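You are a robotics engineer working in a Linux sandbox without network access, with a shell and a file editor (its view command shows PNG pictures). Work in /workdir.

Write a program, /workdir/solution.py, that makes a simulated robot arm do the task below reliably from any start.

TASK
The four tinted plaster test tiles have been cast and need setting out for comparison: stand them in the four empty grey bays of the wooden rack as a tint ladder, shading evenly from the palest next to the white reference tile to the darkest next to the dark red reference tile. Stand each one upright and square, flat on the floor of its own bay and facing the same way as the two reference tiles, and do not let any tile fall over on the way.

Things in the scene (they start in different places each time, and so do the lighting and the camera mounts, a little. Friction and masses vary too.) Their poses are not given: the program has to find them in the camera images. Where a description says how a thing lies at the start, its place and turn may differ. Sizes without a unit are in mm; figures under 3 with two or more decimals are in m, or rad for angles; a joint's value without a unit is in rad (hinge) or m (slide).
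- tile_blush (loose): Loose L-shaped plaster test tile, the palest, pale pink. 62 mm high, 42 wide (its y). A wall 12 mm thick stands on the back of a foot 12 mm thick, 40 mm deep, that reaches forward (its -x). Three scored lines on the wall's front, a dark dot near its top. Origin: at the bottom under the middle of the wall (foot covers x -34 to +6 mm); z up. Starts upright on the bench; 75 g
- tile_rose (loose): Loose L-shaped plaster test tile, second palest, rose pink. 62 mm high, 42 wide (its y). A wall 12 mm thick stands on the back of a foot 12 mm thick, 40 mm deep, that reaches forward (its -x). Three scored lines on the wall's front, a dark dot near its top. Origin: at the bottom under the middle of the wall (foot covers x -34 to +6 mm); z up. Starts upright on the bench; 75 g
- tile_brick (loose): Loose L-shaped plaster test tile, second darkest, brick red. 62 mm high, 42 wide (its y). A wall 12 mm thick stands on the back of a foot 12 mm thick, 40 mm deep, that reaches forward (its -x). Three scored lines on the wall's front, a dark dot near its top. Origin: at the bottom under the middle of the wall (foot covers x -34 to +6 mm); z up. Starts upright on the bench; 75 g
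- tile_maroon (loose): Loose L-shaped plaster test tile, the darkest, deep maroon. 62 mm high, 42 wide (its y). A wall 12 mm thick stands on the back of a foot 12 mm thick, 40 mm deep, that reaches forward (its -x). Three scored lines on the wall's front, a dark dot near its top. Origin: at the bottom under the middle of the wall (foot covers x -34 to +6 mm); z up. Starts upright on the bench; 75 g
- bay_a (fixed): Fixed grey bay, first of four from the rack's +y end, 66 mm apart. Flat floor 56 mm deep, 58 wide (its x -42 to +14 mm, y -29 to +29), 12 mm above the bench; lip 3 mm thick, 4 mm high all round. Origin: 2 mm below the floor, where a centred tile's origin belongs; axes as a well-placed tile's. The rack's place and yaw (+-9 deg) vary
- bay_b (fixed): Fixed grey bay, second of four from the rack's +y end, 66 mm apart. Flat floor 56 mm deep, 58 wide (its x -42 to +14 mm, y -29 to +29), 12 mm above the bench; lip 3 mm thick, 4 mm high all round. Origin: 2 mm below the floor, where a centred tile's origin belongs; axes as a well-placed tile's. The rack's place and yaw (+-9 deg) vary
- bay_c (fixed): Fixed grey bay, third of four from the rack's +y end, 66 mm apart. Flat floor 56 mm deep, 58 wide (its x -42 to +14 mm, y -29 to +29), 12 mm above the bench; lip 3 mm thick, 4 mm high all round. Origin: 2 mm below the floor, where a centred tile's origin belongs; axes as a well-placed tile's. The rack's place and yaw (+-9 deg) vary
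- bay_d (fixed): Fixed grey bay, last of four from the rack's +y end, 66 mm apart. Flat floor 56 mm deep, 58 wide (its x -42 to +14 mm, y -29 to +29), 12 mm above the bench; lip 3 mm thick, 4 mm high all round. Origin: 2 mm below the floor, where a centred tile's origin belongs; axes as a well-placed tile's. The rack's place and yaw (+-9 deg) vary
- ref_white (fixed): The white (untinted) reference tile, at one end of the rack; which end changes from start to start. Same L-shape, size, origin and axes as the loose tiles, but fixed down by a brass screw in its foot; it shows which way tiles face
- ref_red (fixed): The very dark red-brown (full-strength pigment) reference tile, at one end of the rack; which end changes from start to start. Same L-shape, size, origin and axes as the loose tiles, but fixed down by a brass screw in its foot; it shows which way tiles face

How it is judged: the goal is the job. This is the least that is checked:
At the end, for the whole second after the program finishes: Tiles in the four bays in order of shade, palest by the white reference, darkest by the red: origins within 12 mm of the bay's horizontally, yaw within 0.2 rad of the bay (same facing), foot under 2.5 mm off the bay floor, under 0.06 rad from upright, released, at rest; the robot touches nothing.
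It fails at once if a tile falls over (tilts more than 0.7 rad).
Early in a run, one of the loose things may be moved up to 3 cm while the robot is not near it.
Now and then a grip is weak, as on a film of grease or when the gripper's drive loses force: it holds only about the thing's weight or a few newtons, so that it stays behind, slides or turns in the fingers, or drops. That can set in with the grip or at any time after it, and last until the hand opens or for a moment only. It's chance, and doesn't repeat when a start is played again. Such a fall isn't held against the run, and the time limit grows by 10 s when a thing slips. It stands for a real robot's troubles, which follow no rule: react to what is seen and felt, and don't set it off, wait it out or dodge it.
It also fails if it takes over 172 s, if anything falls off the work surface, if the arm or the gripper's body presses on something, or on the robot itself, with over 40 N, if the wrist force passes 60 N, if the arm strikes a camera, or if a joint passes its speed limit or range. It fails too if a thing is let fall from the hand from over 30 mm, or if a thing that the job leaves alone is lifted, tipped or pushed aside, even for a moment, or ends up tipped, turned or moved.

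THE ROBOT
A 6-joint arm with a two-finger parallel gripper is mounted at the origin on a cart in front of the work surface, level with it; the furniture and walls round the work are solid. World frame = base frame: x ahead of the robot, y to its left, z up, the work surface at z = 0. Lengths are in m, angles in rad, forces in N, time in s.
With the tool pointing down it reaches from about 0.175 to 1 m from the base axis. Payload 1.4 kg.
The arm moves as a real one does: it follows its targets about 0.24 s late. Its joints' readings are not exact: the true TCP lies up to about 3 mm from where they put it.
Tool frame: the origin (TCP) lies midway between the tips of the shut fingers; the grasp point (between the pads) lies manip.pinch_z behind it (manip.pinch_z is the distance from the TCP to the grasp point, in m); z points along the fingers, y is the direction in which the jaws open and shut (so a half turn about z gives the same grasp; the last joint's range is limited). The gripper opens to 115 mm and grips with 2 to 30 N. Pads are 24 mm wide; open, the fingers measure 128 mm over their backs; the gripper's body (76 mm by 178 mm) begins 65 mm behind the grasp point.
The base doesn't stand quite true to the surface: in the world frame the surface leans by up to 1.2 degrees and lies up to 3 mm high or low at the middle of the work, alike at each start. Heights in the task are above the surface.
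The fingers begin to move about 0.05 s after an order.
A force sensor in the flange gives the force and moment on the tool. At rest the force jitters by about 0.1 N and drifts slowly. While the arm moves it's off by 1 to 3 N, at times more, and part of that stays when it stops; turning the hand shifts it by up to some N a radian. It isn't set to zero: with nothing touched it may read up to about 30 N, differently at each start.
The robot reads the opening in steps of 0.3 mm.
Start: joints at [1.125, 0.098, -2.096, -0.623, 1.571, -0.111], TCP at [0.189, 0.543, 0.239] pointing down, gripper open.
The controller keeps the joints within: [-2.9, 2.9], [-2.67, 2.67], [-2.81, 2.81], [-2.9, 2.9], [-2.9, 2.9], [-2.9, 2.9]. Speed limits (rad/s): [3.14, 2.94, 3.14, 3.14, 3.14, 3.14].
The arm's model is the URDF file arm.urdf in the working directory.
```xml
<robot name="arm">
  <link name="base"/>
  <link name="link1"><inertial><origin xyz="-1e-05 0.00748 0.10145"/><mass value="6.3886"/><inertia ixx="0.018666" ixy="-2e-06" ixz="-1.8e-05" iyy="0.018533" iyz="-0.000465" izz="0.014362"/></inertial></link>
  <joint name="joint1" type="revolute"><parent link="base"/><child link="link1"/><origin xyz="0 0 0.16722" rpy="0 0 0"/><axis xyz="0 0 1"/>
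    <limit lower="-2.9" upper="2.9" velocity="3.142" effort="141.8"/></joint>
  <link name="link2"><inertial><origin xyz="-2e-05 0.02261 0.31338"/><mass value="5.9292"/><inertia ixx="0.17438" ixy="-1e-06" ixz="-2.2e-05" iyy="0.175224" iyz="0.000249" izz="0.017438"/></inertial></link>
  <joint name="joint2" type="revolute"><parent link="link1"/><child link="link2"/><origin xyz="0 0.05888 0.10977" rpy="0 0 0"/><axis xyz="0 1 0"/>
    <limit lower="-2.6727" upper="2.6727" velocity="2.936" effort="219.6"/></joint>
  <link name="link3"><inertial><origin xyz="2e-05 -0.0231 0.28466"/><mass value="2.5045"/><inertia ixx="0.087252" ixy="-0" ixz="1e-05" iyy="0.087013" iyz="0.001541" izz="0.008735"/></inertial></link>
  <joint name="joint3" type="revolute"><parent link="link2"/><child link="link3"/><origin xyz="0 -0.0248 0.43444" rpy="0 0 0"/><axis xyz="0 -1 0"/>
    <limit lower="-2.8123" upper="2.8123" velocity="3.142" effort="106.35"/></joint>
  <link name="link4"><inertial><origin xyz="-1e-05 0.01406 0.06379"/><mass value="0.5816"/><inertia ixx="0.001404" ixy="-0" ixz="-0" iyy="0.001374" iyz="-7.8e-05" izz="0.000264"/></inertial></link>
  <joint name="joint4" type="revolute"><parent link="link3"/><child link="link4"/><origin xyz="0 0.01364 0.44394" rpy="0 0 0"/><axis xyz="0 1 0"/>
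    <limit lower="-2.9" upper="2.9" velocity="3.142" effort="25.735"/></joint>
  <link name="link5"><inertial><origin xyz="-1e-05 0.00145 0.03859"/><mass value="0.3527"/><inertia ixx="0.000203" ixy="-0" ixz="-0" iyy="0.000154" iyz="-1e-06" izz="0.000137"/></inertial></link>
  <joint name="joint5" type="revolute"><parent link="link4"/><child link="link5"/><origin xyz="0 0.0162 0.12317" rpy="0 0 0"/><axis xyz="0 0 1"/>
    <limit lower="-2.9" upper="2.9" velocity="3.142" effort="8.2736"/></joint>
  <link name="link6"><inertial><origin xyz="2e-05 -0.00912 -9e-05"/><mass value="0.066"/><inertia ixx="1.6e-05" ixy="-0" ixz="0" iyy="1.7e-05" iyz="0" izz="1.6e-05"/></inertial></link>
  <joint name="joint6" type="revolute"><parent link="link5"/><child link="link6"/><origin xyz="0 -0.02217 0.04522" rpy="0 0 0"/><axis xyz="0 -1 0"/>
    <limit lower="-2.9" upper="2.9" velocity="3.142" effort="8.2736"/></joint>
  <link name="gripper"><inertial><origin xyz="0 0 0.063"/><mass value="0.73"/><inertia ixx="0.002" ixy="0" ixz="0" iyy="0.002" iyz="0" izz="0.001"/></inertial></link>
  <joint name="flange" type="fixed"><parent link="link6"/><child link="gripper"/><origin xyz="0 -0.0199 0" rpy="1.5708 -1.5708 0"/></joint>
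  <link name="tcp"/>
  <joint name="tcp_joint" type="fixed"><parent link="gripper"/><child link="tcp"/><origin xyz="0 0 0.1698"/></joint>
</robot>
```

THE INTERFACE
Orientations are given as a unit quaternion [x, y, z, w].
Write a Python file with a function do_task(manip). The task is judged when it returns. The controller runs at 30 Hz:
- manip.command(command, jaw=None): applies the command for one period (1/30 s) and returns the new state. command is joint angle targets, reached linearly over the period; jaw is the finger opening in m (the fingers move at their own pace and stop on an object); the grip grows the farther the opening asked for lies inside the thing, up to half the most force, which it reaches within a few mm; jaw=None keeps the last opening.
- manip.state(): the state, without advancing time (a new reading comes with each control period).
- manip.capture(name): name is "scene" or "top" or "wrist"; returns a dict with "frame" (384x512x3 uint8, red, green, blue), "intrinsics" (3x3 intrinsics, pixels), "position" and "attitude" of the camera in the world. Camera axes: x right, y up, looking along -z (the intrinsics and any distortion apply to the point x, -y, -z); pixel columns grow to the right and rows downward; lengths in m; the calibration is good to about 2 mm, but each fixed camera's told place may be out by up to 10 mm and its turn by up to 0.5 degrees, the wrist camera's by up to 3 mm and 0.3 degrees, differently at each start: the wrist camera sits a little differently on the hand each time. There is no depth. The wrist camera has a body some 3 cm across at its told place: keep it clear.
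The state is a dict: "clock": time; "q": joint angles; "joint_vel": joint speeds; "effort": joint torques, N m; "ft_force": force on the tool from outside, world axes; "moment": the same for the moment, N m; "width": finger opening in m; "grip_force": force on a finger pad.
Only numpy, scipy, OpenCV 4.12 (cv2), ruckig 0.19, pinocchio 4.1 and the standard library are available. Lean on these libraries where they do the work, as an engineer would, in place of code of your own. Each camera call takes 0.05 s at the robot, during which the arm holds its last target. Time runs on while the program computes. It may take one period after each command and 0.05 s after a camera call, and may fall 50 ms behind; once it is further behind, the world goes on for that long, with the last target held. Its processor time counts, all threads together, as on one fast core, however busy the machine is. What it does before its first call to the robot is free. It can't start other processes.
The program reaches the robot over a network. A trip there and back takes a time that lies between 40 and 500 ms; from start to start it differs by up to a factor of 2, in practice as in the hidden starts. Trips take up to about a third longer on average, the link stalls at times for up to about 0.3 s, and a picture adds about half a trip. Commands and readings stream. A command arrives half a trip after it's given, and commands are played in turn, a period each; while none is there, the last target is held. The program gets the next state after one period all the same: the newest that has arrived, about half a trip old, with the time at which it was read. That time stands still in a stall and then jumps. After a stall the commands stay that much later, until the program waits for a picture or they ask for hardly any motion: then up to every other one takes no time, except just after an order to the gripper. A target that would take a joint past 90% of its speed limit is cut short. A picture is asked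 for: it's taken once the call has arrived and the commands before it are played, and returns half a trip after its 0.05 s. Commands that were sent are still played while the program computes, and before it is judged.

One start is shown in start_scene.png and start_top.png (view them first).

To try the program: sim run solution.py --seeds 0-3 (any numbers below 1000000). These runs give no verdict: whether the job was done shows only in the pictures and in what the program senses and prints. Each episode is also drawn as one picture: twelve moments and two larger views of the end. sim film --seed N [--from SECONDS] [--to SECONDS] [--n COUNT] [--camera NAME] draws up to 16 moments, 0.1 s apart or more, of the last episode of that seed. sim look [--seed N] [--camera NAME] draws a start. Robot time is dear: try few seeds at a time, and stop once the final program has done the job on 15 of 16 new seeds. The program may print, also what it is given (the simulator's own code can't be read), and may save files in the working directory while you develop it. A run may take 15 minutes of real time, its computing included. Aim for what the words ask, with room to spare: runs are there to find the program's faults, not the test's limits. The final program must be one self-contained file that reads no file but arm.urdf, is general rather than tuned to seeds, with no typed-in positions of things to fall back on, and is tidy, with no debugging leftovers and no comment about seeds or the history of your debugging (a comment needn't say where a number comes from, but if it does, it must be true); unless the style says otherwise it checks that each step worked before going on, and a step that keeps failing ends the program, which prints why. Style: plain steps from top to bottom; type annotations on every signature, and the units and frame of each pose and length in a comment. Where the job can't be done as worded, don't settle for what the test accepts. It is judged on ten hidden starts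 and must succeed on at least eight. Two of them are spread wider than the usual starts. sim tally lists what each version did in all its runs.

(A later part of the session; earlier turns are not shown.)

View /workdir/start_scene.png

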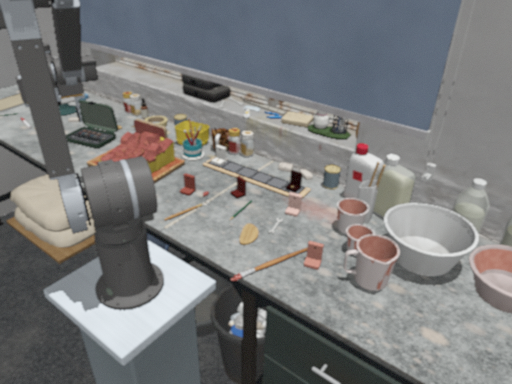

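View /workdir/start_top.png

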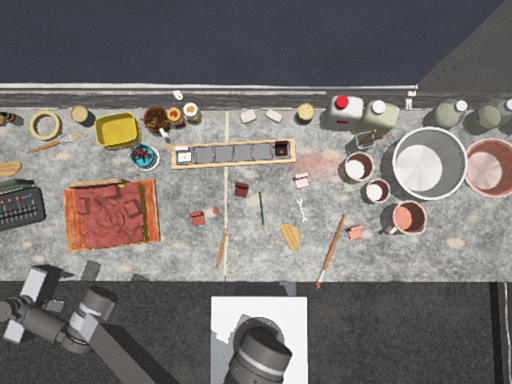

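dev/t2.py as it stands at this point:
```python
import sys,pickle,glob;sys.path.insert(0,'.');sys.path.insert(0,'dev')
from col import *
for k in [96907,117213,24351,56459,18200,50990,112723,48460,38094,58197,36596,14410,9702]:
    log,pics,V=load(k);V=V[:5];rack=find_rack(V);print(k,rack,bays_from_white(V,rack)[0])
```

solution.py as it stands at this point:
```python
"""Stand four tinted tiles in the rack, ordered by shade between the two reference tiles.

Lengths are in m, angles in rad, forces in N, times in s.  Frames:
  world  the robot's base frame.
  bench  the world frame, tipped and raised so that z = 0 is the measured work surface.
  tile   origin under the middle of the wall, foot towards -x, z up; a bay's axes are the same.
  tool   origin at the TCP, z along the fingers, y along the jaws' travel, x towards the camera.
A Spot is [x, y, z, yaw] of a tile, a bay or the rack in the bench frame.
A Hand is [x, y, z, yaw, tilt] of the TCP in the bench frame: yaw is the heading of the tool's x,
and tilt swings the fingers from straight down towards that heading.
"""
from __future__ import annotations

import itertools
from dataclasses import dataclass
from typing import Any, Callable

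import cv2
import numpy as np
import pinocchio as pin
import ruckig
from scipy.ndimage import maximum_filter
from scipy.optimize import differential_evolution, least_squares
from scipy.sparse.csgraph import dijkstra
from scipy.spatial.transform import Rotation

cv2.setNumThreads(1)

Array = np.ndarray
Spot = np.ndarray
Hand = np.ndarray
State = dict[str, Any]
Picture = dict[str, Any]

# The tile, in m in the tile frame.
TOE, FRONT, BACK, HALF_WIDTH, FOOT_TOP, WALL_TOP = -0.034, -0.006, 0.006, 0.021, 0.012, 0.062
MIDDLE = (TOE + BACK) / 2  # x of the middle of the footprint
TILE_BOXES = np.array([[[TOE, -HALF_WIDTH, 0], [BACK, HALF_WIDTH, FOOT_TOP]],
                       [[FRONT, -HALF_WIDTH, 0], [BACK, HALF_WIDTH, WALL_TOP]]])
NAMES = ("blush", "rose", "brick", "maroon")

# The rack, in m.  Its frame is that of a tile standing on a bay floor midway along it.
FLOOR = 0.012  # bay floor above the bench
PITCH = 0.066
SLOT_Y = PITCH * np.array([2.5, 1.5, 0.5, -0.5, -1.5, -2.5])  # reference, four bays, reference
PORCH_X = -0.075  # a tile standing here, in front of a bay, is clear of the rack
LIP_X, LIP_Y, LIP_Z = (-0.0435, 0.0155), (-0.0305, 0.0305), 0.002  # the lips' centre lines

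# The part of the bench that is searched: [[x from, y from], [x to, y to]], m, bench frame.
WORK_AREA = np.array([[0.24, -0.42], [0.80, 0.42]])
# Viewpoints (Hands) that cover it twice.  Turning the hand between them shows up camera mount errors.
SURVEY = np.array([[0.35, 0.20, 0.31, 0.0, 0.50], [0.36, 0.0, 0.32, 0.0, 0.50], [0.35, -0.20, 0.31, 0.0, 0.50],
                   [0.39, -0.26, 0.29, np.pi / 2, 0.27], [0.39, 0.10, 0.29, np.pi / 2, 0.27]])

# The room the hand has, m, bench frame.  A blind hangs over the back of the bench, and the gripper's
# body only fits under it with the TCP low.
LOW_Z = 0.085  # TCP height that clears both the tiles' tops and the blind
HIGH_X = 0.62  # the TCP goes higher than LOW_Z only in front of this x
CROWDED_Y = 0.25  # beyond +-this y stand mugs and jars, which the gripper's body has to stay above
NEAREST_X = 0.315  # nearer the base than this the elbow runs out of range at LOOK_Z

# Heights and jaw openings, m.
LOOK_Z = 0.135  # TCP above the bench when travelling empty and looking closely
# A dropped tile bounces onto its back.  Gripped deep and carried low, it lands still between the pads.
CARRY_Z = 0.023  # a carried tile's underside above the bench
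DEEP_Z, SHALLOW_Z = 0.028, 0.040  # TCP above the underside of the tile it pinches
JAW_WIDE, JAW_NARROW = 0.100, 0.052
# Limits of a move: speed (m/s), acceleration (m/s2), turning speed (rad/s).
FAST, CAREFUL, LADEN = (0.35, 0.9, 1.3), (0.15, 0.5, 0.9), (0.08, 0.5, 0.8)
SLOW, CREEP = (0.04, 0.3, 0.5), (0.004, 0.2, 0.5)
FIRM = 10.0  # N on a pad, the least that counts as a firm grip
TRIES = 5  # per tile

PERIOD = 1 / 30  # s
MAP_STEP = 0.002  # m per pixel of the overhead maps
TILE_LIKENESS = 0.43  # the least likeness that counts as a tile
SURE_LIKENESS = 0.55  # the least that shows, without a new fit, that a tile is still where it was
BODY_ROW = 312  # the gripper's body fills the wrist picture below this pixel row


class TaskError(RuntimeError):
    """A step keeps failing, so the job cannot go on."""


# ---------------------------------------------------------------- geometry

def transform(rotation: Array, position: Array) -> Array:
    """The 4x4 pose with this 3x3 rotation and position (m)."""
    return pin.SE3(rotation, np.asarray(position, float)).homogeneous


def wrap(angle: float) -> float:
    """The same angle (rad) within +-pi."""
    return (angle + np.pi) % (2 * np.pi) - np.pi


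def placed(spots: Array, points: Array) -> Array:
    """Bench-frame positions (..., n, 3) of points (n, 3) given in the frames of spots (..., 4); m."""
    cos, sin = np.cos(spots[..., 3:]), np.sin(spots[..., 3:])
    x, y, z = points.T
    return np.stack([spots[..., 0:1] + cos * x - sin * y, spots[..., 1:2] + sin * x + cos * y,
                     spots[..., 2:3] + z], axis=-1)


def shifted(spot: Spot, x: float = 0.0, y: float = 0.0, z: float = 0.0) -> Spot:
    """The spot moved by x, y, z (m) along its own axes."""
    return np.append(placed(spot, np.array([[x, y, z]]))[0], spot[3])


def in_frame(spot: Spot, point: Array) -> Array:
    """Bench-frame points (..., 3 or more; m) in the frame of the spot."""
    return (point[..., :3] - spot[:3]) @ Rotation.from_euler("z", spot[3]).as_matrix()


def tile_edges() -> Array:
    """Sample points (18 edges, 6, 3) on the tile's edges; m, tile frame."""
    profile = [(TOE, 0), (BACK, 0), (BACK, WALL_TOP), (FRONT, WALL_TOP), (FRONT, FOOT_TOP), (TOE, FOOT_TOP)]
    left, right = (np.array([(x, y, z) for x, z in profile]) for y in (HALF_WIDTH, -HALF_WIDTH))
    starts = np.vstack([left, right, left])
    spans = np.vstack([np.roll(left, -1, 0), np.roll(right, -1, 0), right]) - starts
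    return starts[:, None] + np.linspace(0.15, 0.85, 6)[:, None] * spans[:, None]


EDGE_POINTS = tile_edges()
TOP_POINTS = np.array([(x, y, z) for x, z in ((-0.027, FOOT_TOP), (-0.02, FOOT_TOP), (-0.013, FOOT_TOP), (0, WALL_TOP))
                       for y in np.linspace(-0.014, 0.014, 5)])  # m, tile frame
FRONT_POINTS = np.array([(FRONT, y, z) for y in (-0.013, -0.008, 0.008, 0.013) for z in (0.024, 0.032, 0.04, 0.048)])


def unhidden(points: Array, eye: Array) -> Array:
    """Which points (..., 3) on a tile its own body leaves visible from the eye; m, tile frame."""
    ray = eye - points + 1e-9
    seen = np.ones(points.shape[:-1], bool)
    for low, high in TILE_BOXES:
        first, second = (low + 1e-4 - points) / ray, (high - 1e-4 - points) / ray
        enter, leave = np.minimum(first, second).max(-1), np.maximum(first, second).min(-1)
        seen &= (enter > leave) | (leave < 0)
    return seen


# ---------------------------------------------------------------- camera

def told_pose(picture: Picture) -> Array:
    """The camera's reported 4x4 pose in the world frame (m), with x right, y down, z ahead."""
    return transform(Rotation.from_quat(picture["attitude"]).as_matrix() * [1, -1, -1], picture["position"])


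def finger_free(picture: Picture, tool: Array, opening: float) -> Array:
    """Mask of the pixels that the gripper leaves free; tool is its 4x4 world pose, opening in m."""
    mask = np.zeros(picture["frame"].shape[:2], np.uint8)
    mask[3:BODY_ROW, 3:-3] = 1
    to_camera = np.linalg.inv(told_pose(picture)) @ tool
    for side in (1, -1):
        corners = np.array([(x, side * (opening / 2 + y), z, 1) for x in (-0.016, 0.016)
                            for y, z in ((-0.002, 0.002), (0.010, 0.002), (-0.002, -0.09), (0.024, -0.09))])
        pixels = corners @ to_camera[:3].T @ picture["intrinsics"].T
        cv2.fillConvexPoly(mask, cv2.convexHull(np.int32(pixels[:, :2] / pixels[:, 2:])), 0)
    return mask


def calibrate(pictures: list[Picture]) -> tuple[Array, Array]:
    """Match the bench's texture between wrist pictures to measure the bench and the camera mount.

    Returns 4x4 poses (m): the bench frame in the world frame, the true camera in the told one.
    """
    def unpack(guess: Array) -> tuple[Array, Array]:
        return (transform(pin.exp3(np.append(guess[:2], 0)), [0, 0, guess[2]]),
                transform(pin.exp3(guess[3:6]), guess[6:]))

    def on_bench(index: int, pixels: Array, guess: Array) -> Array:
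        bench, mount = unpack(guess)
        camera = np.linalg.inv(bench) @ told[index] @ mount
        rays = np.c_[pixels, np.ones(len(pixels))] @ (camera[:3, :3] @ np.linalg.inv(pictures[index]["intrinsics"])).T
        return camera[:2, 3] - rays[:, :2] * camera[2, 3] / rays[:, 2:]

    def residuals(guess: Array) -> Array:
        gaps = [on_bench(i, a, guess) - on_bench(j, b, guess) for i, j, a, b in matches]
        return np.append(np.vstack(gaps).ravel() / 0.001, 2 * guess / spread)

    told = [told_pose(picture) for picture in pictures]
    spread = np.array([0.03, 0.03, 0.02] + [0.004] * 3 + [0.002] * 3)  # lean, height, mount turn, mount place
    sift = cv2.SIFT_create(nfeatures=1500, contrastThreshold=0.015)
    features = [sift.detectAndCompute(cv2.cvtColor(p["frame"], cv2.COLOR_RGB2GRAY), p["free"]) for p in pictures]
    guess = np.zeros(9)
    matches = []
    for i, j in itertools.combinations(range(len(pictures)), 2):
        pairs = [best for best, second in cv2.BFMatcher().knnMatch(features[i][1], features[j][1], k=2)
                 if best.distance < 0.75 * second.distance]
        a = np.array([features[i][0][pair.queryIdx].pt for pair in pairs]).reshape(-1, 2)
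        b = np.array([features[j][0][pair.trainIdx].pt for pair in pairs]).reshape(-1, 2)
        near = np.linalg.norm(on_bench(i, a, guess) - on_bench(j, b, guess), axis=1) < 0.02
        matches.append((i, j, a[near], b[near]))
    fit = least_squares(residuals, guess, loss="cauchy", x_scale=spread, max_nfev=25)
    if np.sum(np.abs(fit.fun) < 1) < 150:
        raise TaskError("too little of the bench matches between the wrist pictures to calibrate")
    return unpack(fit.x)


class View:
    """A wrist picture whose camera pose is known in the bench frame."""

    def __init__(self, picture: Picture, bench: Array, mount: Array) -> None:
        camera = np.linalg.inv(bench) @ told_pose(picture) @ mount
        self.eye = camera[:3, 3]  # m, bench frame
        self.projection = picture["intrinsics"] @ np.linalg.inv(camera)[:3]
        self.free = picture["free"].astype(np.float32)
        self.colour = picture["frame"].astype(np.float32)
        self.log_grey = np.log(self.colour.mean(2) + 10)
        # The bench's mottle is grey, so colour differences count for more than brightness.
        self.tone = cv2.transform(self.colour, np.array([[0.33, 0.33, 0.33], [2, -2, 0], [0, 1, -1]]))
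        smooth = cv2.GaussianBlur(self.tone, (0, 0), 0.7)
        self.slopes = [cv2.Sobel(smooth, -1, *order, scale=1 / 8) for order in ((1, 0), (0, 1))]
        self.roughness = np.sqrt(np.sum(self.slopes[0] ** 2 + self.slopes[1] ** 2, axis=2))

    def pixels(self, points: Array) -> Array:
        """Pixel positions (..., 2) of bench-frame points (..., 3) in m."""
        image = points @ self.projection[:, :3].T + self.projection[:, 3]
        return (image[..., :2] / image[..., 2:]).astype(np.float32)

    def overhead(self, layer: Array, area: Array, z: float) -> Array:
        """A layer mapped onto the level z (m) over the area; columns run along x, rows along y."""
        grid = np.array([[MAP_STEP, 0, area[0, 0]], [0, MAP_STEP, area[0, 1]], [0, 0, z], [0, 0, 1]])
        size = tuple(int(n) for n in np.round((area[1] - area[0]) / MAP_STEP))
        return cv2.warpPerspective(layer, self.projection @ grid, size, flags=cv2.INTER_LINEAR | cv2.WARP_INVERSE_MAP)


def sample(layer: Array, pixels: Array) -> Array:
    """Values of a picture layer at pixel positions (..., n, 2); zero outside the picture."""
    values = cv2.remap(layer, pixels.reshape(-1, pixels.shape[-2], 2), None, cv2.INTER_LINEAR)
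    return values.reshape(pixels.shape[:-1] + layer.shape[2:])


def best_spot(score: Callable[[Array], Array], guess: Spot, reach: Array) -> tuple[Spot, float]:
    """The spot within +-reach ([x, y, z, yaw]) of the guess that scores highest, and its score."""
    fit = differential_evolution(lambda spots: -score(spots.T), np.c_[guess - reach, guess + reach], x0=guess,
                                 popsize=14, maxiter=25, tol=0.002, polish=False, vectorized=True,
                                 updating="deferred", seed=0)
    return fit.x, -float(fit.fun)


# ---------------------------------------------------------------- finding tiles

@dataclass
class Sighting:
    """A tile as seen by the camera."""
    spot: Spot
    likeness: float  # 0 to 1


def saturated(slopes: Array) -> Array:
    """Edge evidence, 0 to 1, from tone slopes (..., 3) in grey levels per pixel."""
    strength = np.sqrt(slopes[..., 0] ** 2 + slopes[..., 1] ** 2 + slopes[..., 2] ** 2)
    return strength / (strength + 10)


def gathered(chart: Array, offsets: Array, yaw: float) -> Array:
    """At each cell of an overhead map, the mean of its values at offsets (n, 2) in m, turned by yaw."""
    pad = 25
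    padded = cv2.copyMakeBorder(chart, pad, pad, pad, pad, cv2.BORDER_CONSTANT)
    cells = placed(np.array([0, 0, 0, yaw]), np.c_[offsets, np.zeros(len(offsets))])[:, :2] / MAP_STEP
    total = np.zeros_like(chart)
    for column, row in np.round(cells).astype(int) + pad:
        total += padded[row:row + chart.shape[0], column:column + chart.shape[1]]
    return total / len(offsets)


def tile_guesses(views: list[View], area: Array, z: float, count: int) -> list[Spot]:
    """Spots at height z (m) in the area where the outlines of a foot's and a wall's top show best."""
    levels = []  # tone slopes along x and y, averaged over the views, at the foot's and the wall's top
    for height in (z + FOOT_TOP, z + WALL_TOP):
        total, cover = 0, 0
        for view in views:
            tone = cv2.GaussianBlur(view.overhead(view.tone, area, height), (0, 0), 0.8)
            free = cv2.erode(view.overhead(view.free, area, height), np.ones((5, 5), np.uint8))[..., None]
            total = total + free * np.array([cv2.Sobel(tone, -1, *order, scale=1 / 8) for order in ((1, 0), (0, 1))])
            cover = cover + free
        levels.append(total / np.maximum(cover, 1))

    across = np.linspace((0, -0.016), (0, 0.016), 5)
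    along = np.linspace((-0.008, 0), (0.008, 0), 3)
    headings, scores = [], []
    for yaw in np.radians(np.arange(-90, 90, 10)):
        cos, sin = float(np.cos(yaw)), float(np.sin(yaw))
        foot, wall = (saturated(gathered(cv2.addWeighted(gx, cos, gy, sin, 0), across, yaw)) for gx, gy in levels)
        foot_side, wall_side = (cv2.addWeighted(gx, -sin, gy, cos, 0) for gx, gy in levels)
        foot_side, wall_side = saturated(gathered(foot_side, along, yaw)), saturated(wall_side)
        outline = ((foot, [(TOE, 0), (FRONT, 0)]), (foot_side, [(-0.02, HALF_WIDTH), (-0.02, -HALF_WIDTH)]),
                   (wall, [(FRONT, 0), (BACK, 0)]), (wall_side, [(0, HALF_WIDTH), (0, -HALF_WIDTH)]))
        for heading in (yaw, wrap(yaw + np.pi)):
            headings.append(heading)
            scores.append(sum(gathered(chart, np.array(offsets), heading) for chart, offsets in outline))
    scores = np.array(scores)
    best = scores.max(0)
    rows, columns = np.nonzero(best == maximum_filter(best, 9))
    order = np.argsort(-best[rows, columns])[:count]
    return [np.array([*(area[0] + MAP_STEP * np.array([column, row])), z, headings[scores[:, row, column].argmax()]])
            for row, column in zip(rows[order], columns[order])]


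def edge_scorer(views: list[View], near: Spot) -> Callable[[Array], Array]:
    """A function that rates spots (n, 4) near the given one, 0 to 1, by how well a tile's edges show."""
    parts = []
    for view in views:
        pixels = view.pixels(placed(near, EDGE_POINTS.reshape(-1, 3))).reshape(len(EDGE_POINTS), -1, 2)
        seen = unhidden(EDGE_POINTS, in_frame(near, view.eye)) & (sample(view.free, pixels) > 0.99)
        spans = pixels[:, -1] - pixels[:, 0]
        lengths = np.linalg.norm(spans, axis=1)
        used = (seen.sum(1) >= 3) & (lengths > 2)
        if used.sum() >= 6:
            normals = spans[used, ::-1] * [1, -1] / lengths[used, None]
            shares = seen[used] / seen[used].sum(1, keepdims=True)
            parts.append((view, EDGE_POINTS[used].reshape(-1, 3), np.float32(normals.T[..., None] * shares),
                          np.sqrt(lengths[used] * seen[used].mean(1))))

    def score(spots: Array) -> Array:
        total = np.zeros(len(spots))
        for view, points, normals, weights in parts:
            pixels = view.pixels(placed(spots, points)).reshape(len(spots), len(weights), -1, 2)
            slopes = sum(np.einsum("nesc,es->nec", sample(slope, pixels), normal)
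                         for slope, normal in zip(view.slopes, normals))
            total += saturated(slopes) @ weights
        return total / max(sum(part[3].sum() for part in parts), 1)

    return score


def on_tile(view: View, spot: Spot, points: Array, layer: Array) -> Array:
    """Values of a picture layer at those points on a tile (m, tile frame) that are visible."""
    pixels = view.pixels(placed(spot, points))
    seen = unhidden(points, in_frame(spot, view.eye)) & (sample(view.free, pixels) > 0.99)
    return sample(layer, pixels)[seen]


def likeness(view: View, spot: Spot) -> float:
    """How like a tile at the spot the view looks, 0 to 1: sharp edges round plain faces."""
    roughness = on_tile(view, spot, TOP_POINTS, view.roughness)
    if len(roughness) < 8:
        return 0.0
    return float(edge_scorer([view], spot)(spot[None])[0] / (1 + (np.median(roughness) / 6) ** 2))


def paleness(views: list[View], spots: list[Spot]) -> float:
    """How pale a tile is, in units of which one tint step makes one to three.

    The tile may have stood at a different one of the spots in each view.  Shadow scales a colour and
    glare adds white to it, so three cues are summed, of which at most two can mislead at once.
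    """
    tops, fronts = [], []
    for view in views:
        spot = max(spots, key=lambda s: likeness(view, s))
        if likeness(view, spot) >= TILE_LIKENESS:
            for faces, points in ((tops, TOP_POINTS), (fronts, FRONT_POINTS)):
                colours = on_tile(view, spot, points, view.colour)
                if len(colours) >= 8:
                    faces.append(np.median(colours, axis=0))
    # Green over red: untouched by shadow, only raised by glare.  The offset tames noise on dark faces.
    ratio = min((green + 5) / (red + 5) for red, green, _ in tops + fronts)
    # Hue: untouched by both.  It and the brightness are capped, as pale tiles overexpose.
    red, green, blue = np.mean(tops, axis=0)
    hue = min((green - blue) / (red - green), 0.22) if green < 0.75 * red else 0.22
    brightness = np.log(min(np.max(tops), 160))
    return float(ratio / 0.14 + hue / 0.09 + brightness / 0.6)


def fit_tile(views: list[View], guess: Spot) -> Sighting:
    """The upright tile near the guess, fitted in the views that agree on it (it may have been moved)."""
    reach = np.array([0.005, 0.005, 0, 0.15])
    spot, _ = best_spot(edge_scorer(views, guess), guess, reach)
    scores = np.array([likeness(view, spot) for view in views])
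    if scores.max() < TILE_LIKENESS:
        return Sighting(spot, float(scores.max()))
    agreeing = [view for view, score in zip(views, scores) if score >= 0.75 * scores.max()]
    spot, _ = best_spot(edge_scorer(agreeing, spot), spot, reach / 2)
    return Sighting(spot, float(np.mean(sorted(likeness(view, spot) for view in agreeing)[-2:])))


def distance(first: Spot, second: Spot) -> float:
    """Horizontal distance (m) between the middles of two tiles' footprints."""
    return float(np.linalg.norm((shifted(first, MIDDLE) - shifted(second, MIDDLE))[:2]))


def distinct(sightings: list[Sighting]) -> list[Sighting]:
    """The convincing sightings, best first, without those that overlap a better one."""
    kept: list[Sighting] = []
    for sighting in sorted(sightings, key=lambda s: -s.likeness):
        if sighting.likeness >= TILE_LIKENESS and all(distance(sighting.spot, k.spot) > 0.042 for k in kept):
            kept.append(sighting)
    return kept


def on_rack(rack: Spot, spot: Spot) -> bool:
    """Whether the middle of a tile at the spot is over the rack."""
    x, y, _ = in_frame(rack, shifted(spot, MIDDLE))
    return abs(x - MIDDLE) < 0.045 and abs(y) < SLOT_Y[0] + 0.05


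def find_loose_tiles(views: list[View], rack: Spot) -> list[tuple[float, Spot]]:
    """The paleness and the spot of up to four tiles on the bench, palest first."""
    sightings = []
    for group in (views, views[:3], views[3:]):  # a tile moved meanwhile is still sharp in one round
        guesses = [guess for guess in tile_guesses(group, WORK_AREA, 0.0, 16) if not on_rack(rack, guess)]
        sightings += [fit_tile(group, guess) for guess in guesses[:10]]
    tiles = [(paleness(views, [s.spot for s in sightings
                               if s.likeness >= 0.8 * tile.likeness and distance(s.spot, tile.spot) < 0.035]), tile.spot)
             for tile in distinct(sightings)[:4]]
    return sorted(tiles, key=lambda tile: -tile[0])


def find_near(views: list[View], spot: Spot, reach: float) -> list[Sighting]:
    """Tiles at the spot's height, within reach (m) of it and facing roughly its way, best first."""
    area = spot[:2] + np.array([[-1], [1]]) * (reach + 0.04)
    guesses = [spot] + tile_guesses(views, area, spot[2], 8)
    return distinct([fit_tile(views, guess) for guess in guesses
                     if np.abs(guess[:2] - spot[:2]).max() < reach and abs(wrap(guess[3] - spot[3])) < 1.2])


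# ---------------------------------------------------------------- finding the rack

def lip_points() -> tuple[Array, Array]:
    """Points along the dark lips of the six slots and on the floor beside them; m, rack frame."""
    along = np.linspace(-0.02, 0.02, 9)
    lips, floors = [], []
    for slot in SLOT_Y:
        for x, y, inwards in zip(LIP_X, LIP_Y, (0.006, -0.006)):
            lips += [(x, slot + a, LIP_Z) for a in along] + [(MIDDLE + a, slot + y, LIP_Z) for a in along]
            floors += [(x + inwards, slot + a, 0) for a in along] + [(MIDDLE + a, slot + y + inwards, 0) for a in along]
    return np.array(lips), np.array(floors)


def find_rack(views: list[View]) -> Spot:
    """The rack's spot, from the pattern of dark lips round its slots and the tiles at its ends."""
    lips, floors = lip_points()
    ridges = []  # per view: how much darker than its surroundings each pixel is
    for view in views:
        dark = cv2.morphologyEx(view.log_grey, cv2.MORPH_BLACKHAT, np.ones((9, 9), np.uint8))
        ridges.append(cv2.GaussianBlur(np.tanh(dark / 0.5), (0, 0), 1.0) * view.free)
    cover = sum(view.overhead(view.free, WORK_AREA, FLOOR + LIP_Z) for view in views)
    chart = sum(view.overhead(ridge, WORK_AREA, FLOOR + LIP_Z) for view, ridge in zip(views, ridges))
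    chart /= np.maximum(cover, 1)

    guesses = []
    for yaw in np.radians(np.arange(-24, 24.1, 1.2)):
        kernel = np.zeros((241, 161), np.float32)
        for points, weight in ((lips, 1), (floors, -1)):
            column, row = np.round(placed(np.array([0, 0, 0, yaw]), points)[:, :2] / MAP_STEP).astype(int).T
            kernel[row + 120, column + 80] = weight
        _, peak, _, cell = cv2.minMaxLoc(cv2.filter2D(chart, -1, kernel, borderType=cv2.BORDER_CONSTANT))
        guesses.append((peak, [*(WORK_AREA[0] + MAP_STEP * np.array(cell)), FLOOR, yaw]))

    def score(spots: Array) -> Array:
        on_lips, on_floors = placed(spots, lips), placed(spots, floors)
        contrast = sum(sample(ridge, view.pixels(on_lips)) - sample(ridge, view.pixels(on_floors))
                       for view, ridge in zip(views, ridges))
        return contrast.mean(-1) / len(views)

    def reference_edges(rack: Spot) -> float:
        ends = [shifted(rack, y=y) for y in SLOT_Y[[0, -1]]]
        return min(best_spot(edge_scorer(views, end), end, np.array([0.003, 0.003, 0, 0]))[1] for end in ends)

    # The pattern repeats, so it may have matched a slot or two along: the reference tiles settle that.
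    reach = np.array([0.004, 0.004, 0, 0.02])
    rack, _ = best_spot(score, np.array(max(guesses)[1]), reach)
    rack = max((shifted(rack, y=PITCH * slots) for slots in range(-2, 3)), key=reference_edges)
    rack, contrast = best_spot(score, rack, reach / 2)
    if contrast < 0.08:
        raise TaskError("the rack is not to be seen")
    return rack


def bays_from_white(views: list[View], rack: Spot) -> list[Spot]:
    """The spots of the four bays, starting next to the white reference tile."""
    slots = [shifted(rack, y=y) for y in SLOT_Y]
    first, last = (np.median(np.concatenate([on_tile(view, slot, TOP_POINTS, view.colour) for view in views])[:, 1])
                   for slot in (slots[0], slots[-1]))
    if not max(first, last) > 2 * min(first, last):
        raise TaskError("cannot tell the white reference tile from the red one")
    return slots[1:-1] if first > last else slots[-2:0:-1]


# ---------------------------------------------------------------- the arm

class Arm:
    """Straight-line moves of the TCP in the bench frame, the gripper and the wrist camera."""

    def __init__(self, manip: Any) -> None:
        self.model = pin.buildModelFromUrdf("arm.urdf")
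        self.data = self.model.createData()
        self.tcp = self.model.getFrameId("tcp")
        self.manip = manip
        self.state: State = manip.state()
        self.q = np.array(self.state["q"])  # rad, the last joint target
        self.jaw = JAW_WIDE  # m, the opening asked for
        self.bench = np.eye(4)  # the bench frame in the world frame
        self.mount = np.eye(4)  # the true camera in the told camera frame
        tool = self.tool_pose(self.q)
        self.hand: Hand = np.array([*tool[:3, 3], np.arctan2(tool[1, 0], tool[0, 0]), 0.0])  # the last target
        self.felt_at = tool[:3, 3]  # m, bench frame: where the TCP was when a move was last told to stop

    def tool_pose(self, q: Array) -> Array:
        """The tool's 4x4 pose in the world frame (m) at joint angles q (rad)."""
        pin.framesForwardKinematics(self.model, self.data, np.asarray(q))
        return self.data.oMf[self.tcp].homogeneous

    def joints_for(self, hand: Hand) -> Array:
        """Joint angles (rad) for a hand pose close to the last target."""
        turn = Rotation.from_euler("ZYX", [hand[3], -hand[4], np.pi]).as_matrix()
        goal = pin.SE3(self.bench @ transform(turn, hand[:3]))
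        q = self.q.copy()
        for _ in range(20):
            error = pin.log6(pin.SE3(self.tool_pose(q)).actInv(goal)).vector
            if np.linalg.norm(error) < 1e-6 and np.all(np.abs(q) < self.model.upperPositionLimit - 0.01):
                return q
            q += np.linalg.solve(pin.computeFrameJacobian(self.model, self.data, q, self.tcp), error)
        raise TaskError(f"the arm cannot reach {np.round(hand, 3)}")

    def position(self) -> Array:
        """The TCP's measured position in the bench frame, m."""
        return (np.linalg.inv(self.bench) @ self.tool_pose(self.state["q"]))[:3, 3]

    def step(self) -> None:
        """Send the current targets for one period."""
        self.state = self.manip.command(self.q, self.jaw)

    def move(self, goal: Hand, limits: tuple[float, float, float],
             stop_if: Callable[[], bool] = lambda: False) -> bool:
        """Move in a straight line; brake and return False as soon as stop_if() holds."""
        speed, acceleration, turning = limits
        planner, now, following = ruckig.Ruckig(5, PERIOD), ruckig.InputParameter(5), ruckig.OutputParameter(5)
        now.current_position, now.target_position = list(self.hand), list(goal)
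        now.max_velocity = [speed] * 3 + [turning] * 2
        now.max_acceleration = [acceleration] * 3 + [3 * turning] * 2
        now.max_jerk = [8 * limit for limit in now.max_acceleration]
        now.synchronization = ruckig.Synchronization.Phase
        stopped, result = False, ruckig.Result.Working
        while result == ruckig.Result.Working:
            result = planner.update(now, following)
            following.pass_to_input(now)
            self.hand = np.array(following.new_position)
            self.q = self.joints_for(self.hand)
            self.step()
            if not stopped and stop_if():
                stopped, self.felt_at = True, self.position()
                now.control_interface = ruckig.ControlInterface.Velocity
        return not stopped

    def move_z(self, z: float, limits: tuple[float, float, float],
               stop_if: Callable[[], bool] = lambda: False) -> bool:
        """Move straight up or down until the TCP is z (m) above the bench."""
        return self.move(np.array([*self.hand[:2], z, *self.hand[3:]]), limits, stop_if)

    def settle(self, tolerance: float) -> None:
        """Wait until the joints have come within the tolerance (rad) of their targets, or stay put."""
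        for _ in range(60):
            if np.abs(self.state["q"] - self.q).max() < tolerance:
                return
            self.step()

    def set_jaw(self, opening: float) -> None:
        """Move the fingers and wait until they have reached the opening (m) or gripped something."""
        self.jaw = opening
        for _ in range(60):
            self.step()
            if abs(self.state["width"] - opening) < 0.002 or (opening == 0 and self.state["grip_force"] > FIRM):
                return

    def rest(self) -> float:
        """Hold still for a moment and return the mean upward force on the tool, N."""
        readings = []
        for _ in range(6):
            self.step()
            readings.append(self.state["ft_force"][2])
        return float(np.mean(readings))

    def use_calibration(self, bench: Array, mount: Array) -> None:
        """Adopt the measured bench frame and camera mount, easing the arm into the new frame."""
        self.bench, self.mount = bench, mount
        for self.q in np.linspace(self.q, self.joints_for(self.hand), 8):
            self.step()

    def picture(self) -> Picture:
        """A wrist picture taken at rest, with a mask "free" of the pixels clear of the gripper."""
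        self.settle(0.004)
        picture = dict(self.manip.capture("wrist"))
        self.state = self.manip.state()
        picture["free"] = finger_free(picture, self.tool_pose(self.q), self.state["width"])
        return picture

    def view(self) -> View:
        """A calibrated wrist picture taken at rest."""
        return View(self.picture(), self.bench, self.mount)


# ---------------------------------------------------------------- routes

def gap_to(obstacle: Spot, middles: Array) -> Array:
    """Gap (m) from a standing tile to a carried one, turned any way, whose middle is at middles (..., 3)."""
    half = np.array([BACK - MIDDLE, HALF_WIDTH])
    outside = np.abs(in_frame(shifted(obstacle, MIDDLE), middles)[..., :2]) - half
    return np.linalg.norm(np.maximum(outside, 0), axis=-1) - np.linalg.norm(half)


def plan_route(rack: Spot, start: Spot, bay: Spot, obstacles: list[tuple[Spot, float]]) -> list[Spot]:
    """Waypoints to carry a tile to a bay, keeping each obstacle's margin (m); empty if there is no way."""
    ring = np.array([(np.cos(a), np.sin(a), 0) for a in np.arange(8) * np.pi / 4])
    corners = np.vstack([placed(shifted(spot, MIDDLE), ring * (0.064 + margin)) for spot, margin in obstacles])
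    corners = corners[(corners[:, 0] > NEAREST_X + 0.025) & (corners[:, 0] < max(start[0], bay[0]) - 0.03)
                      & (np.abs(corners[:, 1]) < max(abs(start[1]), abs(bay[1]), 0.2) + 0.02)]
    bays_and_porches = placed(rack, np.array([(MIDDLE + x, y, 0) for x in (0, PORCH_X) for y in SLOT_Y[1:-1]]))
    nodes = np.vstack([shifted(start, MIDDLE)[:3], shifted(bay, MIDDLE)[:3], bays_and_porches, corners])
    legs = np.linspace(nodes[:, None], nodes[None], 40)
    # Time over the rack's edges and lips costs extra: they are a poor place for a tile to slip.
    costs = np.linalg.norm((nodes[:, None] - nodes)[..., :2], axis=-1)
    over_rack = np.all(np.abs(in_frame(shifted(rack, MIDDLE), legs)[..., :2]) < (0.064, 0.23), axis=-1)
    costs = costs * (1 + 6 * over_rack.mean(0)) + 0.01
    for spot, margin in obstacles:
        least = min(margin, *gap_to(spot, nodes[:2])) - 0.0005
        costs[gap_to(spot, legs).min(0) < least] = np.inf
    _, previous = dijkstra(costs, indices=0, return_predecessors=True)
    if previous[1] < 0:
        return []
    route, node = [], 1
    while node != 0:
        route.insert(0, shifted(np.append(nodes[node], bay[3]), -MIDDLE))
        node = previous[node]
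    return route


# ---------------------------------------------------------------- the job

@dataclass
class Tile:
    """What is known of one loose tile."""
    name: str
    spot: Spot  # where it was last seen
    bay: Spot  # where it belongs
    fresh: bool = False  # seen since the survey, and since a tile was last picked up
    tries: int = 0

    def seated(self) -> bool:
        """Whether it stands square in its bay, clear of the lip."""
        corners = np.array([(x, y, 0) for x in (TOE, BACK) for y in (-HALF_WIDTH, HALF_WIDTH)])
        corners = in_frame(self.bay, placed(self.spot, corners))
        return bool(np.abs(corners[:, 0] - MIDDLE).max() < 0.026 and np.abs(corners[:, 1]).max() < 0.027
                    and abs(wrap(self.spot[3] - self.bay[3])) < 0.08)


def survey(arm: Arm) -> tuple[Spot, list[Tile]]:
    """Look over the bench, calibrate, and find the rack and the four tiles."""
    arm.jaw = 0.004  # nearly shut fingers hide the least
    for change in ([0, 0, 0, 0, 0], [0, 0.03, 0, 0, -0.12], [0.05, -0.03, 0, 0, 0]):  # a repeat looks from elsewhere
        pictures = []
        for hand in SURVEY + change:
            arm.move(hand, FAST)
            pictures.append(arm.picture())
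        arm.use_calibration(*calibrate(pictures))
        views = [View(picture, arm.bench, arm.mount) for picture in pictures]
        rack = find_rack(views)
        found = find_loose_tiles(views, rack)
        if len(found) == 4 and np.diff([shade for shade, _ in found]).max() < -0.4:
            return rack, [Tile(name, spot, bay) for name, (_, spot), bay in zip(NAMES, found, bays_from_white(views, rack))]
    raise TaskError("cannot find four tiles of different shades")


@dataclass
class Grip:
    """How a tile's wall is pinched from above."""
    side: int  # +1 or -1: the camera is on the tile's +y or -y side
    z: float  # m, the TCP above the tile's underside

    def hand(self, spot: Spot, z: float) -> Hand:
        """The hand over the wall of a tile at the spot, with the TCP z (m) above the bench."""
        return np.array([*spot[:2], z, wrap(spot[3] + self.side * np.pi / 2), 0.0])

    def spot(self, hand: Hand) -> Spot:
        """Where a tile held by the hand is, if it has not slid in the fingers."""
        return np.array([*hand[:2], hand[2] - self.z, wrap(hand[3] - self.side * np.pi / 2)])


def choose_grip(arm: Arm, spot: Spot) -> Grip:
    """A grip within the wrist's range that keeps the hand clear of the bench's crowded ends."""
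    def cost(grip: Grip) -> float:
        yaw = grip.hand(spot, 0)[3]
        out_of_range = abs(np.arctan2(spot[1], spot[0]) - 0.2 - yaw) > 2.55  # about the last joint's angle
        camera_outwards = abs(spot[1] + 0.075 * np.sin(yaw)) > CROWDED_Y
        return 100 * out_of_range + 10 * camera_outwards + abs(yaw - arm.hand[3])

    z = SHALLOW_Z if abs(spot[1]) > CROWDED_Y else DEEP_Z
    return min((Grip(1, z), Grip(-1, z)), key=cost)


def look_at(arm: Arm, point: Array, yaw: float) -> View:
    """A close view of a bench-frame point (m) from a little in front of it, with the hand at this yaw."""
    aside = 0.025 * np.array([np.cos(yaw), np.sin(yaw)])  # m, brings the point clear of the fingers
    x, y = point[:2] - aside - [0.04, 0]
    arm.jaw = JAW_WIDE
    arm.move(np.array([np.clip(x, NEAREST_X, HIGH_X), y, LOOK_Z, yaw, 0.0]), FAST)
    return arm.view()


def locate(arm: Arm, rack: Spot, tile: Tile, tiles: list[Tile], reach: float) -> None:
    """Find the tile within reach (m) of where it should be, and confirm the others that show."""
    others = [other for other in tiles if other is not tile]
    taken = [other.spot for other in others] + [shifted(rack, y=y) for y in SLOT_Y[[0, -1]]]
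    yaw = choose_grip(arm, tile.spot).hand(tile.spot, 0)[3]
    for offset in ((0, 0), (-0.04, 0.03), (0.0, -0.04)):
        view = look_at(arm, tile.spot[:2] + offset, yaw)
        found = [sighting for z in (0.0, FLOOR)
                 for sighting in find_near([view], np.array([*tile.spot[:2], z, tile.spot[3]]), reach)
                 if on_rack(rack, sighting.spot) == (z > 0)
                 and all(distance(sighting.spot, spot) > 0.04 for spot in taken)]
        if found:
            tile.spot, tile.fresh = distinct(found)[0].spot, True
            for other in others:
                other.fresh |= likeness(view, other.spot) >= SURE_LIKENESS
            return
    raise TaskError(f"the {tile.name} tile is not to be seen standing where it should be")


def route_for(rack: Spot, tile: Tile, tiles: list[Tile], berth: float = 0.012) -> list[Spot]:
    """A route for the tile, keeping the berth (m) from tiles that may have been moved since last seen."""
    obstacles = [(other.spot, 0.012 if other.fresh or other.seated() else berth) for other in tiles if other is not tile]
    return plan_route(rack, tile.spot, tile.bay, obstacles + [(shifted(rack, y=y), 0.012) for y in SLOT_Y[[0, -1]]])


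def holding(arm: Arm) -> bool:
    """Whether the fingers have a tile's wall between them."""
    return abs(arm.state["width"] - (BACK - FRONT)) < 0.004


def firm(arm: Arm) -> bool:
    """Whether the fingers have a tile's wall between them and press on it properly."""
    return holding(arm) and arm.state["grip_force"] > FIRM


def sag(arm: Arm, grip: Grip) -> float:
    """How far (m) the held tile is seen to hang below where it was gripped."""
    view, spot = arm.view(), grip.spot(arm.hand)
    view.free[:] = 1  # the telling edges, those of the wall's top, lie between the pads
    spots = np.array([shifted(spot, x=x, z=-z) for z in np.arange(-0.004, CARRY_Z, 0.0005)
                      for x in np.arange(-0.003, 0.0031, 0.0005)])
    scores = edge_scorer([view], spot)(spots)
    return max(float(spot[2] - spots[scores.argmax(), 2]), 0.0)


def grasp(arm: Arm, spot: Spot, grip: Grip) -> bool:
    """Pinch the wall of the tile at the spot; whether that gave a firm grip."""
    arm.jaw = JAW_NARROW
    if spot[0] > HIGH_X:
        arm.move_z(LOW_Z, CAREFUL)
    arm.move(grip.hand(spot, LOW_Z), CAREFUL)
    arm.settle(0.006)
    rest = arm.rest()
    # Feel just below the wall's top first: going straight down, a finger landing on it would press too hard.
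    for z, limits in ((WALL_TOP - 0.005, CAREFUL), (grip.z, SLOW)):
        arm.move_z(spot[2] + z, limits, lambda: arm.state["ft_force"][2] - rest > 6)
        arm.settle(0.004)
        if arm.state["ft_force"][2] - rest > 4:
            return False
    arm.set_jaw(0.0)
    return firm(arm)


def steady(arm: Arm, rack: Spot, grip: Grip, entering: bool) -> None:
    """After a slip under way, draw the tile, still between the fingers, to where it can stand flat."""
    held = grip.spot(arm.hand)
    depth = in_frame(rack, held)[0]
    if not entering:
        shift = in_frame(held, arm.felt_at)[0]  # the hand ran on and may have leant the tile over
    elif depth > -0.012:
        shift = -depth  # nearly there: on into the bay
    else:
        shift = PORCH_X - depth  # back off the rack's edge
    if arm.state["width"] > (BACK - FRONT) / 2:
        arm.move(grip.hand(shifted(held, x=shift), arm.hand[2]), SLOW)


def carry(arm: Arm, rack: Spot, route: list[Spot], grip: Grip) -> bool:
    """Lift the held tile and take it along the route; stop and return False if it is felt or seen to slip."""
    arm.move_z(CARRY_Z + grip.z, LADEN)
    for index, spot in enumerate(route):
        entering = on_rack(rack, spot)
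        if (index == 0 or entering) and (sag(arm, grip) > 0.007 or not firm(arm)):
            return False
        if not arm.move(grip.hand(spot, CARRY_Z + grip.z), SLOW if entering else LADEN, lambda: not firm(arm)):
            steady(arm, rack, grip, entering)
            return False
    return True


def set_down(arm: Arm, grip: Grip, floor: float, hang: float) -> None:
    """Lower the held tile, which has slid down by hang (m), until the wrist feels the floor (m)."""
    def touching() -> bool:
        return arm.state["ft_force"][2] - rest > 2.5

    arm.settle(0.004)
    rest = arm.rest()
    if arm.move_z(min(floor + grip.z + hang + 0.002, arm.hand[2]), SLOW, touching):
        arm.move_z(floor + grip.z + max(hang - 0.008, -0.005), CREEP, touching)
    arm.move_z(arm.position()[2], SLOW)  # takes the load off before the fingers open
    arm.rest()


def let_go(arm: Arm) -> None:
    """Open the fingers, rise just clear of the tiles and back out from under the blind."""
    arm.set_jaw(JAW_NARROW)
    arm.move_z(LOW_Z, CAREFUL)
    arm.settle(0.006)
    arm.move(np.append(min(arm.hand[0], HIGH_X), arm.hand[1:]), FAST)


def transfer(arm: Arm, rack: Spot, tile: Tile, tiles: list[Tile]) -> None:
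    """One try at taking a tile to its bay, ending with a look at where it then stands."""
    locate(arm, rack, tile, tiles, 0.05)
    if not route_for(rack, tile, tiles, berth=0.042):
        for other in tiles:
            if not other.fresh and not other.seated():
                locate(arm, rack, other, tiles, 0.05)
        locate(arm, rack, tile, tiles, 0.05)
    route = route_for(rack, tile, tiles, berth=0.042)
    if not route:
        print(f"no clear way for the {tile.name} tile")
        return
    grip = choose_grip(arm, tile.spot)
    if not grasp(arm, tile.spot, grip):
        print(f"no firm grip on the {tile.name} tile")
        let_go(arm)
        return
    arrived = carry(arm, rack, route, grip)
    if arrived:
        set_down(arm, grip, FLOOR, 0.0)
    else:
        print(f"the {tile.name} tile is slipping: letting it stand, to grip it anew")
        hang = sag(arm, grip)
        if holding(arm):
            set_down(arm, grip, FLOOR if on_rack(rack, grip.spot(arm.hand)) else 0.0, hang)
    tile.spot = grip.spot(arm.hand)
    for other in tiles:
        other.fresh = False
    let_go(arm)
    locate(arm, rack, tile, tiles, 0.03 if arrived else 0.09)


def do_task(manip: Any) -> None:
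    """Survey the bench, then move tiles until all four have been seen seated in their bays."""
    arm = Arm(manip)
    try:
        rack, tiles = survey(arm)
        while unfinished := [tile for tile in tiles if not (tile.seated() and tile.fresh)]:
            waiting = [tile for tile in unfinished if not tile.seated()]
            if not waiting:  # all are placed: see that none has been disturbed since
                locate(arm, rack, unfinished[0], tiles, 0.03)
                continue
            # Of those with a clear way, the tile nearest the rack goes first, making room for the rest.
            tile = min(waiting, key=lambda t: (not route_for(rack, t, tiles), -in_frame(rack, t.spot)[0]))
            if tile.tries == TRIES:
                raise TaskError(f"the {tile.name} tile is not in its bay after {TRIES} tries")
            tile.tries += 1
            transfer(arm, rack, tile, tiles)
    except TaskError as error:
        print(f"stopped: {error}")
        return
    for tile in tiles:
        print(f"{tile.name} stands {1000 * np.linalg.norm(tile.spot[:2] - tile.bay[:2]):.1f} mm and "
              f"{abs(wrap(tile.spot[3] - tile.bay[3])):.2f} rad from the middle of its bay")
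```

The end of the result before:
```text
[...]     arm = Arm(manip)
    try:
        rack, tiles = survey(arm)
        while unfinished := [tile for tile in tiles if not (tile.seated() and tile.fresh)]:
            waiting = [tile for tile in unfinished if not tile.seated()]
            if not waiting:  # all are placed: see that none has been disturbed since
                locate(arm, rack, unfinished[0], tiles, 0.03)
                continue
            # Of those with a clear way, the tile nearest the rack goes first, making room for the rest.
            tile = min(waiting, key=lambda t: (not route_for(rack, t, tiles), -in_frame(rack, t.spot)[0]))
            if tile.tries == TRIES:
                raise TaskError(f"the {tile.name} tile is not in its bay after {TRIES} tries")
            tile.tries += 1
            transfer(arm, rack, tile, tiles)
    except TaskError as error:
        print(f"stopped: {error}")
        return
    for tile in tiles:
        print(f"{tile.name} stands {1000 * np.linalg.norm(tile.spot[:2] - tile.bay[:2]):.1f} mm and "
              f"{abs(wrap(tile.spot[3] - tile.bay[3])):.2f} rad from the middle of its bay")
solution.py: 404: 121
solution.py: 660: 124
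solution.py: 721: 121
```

```bash
cd /workdir; python3 - <<'E'
s=open('solution.py').read()
def rep(a,b):
    global s
    assert s.count(a)==1,a
    s=s.replace(a,b)
rep('''    tiles = [(paleness(views, [s.spot for s in sightings
                               if s.likeness >= 0.8 * tile.likeness and distance(s.spot, tile.spot) < 0.035]), tile.spot)
             for tile in distinct(sightings)[:4]]
''','''    tiles = []
    for tile in distinct(sightings)[:4]:
        same = [s.spot for s in sightings if s.likeness >= 0.8 * tile.likeness and distance(s.spot, tile.spot) < 0.035]
        tiles.append((paleness(views, same), tile.spot))
''')
rep('''            return rack, [Tile(name, spot, bay) for name, (_, spot), bay in zip(NAMES, found, bays_from_white(views, rack))]
''','''            bays = bays_from_white(views, rack)
            return rack, [Tile(name, spot, bay) for name, (_, spot), bay in zip(NAMES, found, bays)]
''')
rep('''tiles: list[Tile], berth: float = 0.012) -> list[Spot]:''','''tiles: list[Tile], berth: float = MARGIN) -> list[Spot]:''')
rep('''    obstacles = [(other.spot, 0.012 if other.fresh or other.seated() else berth) for other in tiles if other is not tile]
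    return plan_route(rack, tile.spot, tile.bay, obstacles + [(shifted(rack, y=y), 0.012) for y in SLOT_Y[[0, -1]]])
''','''    obstacles = [(shifted(rack, y=y), MARGIN) for y in SLOT_Y[[0, -1]]]
    obstacles += [(t.spot, MARGIN if t.fresh or t.seated() else berth) for t in tiles if t is not tile]
    return plan_route(rack, tile.spot, tile.bay, obstacles)
''')
s=s.replace("berth=0.042","berth=MARGIN + NUDGE")
rep("JAW_WIDE, JAW_NARROW = 0.100, 0.052\n","JAW_WIDE, JAW_NARROW = 0.100, 0.052\nMARGIN = 0.012  # gap kept between a carried tile and the others\nNUDGE = 0.030  # how far a loose tile may have been moved since it was seen\n")
rep("# Heights and jaw openings, m.","# Heights, jaw openings and gaps, m.")
rep("seed=0)","rng=0)")
rep("PITCH = 0.066\n","PITCH = 0.066  # from one slot to the next, along y\n")
rep('''TOP_POINTS = np.array([(x, y, z) for x, z in ((-0.027, FOOT_TOP), (-0.02, FOOT_TOP), (-0.013, FOOT_TOP), (0, WALL_TOP))
                       for y in np.linspace(-0.014, 0.014, 5)])  # m, tile frame''','''# Sample points on the two upward faces and on the wall's front; m, tile frame.
TOP_POINTS = np.array([(x, y, z) for x, z in ((-0.027, FOOT_TOP), (-0.02, FOOT_TOP), (-0.013, FOOT_TOP), (0, WALL_TOP))
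                       for y in np.linspace(-0.014, 0.014, 5)])''')
rep("# the gripper's body fills the wrist picture below this pixel row","# below this pixel row the gripper's body may be in the wrist picture")
rep("of their targets, or stay put.","of their targets, for 2 s at most.")
rep('''        for self.q in np.linspace(self.q, self.joints_for(self.hand), 8):
''','''        for q in np.linspace(self.q, self.joints_for(self.hand), 8):
            self.q = q
''')
rep('''    Shadow scales''' if False else '''glare adds white to it, so three cues are summed, of which at most two can mislead at once.''','''glare adds white to it, so three cues that go wrong in different ways are summed.''')
rep('''"""How pale a tile is, in units of which one tint step makes one to three.''','''"""How pale a tile is; neighbouring tints differ by about 1 or more.''')
open('solution.py','w').write(s)
E
cat > dev/fuzz.py <<'E'
import sys;sys.path.insert(0,'.')
from solution import *
np.set_printoptions(precision=3,suppress=True)
class M:
    def __init__(s): s.q=np.array([1.125,0.098,-2.096,-0.623,1.571,-0.111]);s.v=0
    def state(s): return dict(q=s.q)
    def command(s,q,j): s.v=max(s.v,np.abs(q-s.q).max()*30);s.q=q.copy();return dict(q=q)
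Arm.view=lambda s:None
rng=np.random.default_rng(0);bad=0;vm=0
for n in range(120):
    rack=np.array([rng.uniform(.52,.70),rng.uniform(-.08,.12),FLOOR,rng.uniform(-.25,.25)]);S=[]
    while len(S)<4:
        r,a=rng.uniform(.37,.64),rng.uniform(-.85,.85);s=np.array([r*np.cos(a),r*np.sin(a),0,rng.uniform(-1,1)]);p=in_frame(rack,shifted(s,MIDDLE))
        if abs(s[1])<.36 and s[0]<.6 and not(abs(p[0]-MIDDLE)<.075 and abs(p[1])<.245) and all(distance(s,o)>.066 for o in S): S.append(s)
    T=[Tile(str(i),S[i],shifted(rack,y=SLOT_Y[1+i]),True) for i in range(4)];m=M();arm=Arm(m)
    try:
        for ch in ([0]*5,[0,.03,0,0,-.12],[.05,-.03,0,0,0])[:3 if n==0 else 1]:
            for h in SURVEY+ch: arm.move(h,FAST)
        while W:=[t for t in T if not t.seated()]:
            t=min(W,key=lambda t:(not route_for(rack,t,T),-in_frame(rack,t.spot)[0]));R=route_for(rack,t,T)
            if not R: raise TaskError('no route')
            look_at(arm,t.spot[:2],choose_grip(arm,t.spot).hand(t.spot,0)[3]);g=choose_grip(arm,t.spot)
            arm.move(g.hand(t.spot,LOW_Z),FAST);arm.move_z(g.z,FAST)
            for s in R: arm.move(g.hand(s,g.z+CARRY_Z),CAREFUL)
            t.spot=t.bay.copy();look_at(arm,t.spot[:2],choose_grip(arm,t.spot).hand(t.spot,0)[3])
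    except TaskError as e: bad+=1;print(n,e,t.spot,rack,arm.q)
    vm=max(vm,m.v)
print('bad',bad,'max joint speed',vm)
E
python3 dev/fuzz.py; awk 'length>120{print FNR": "length}' solution.py; python3 -c "import scipy;print(scipy.__version__)"; python3 dev/t2.py | head -n 2
```

```text
bad 0 max joint speed 2.3231813842990148
1.16.1
96907 [ 0.6379  0.0728  0.012  -0.002 ] [ 0.6381  0.1718  0.012  -0.002 ]
117213 [ 0.6315  0.0707  0.012  -0.1228] [ 0.6436  0.169   0.012  -0.1228]
```

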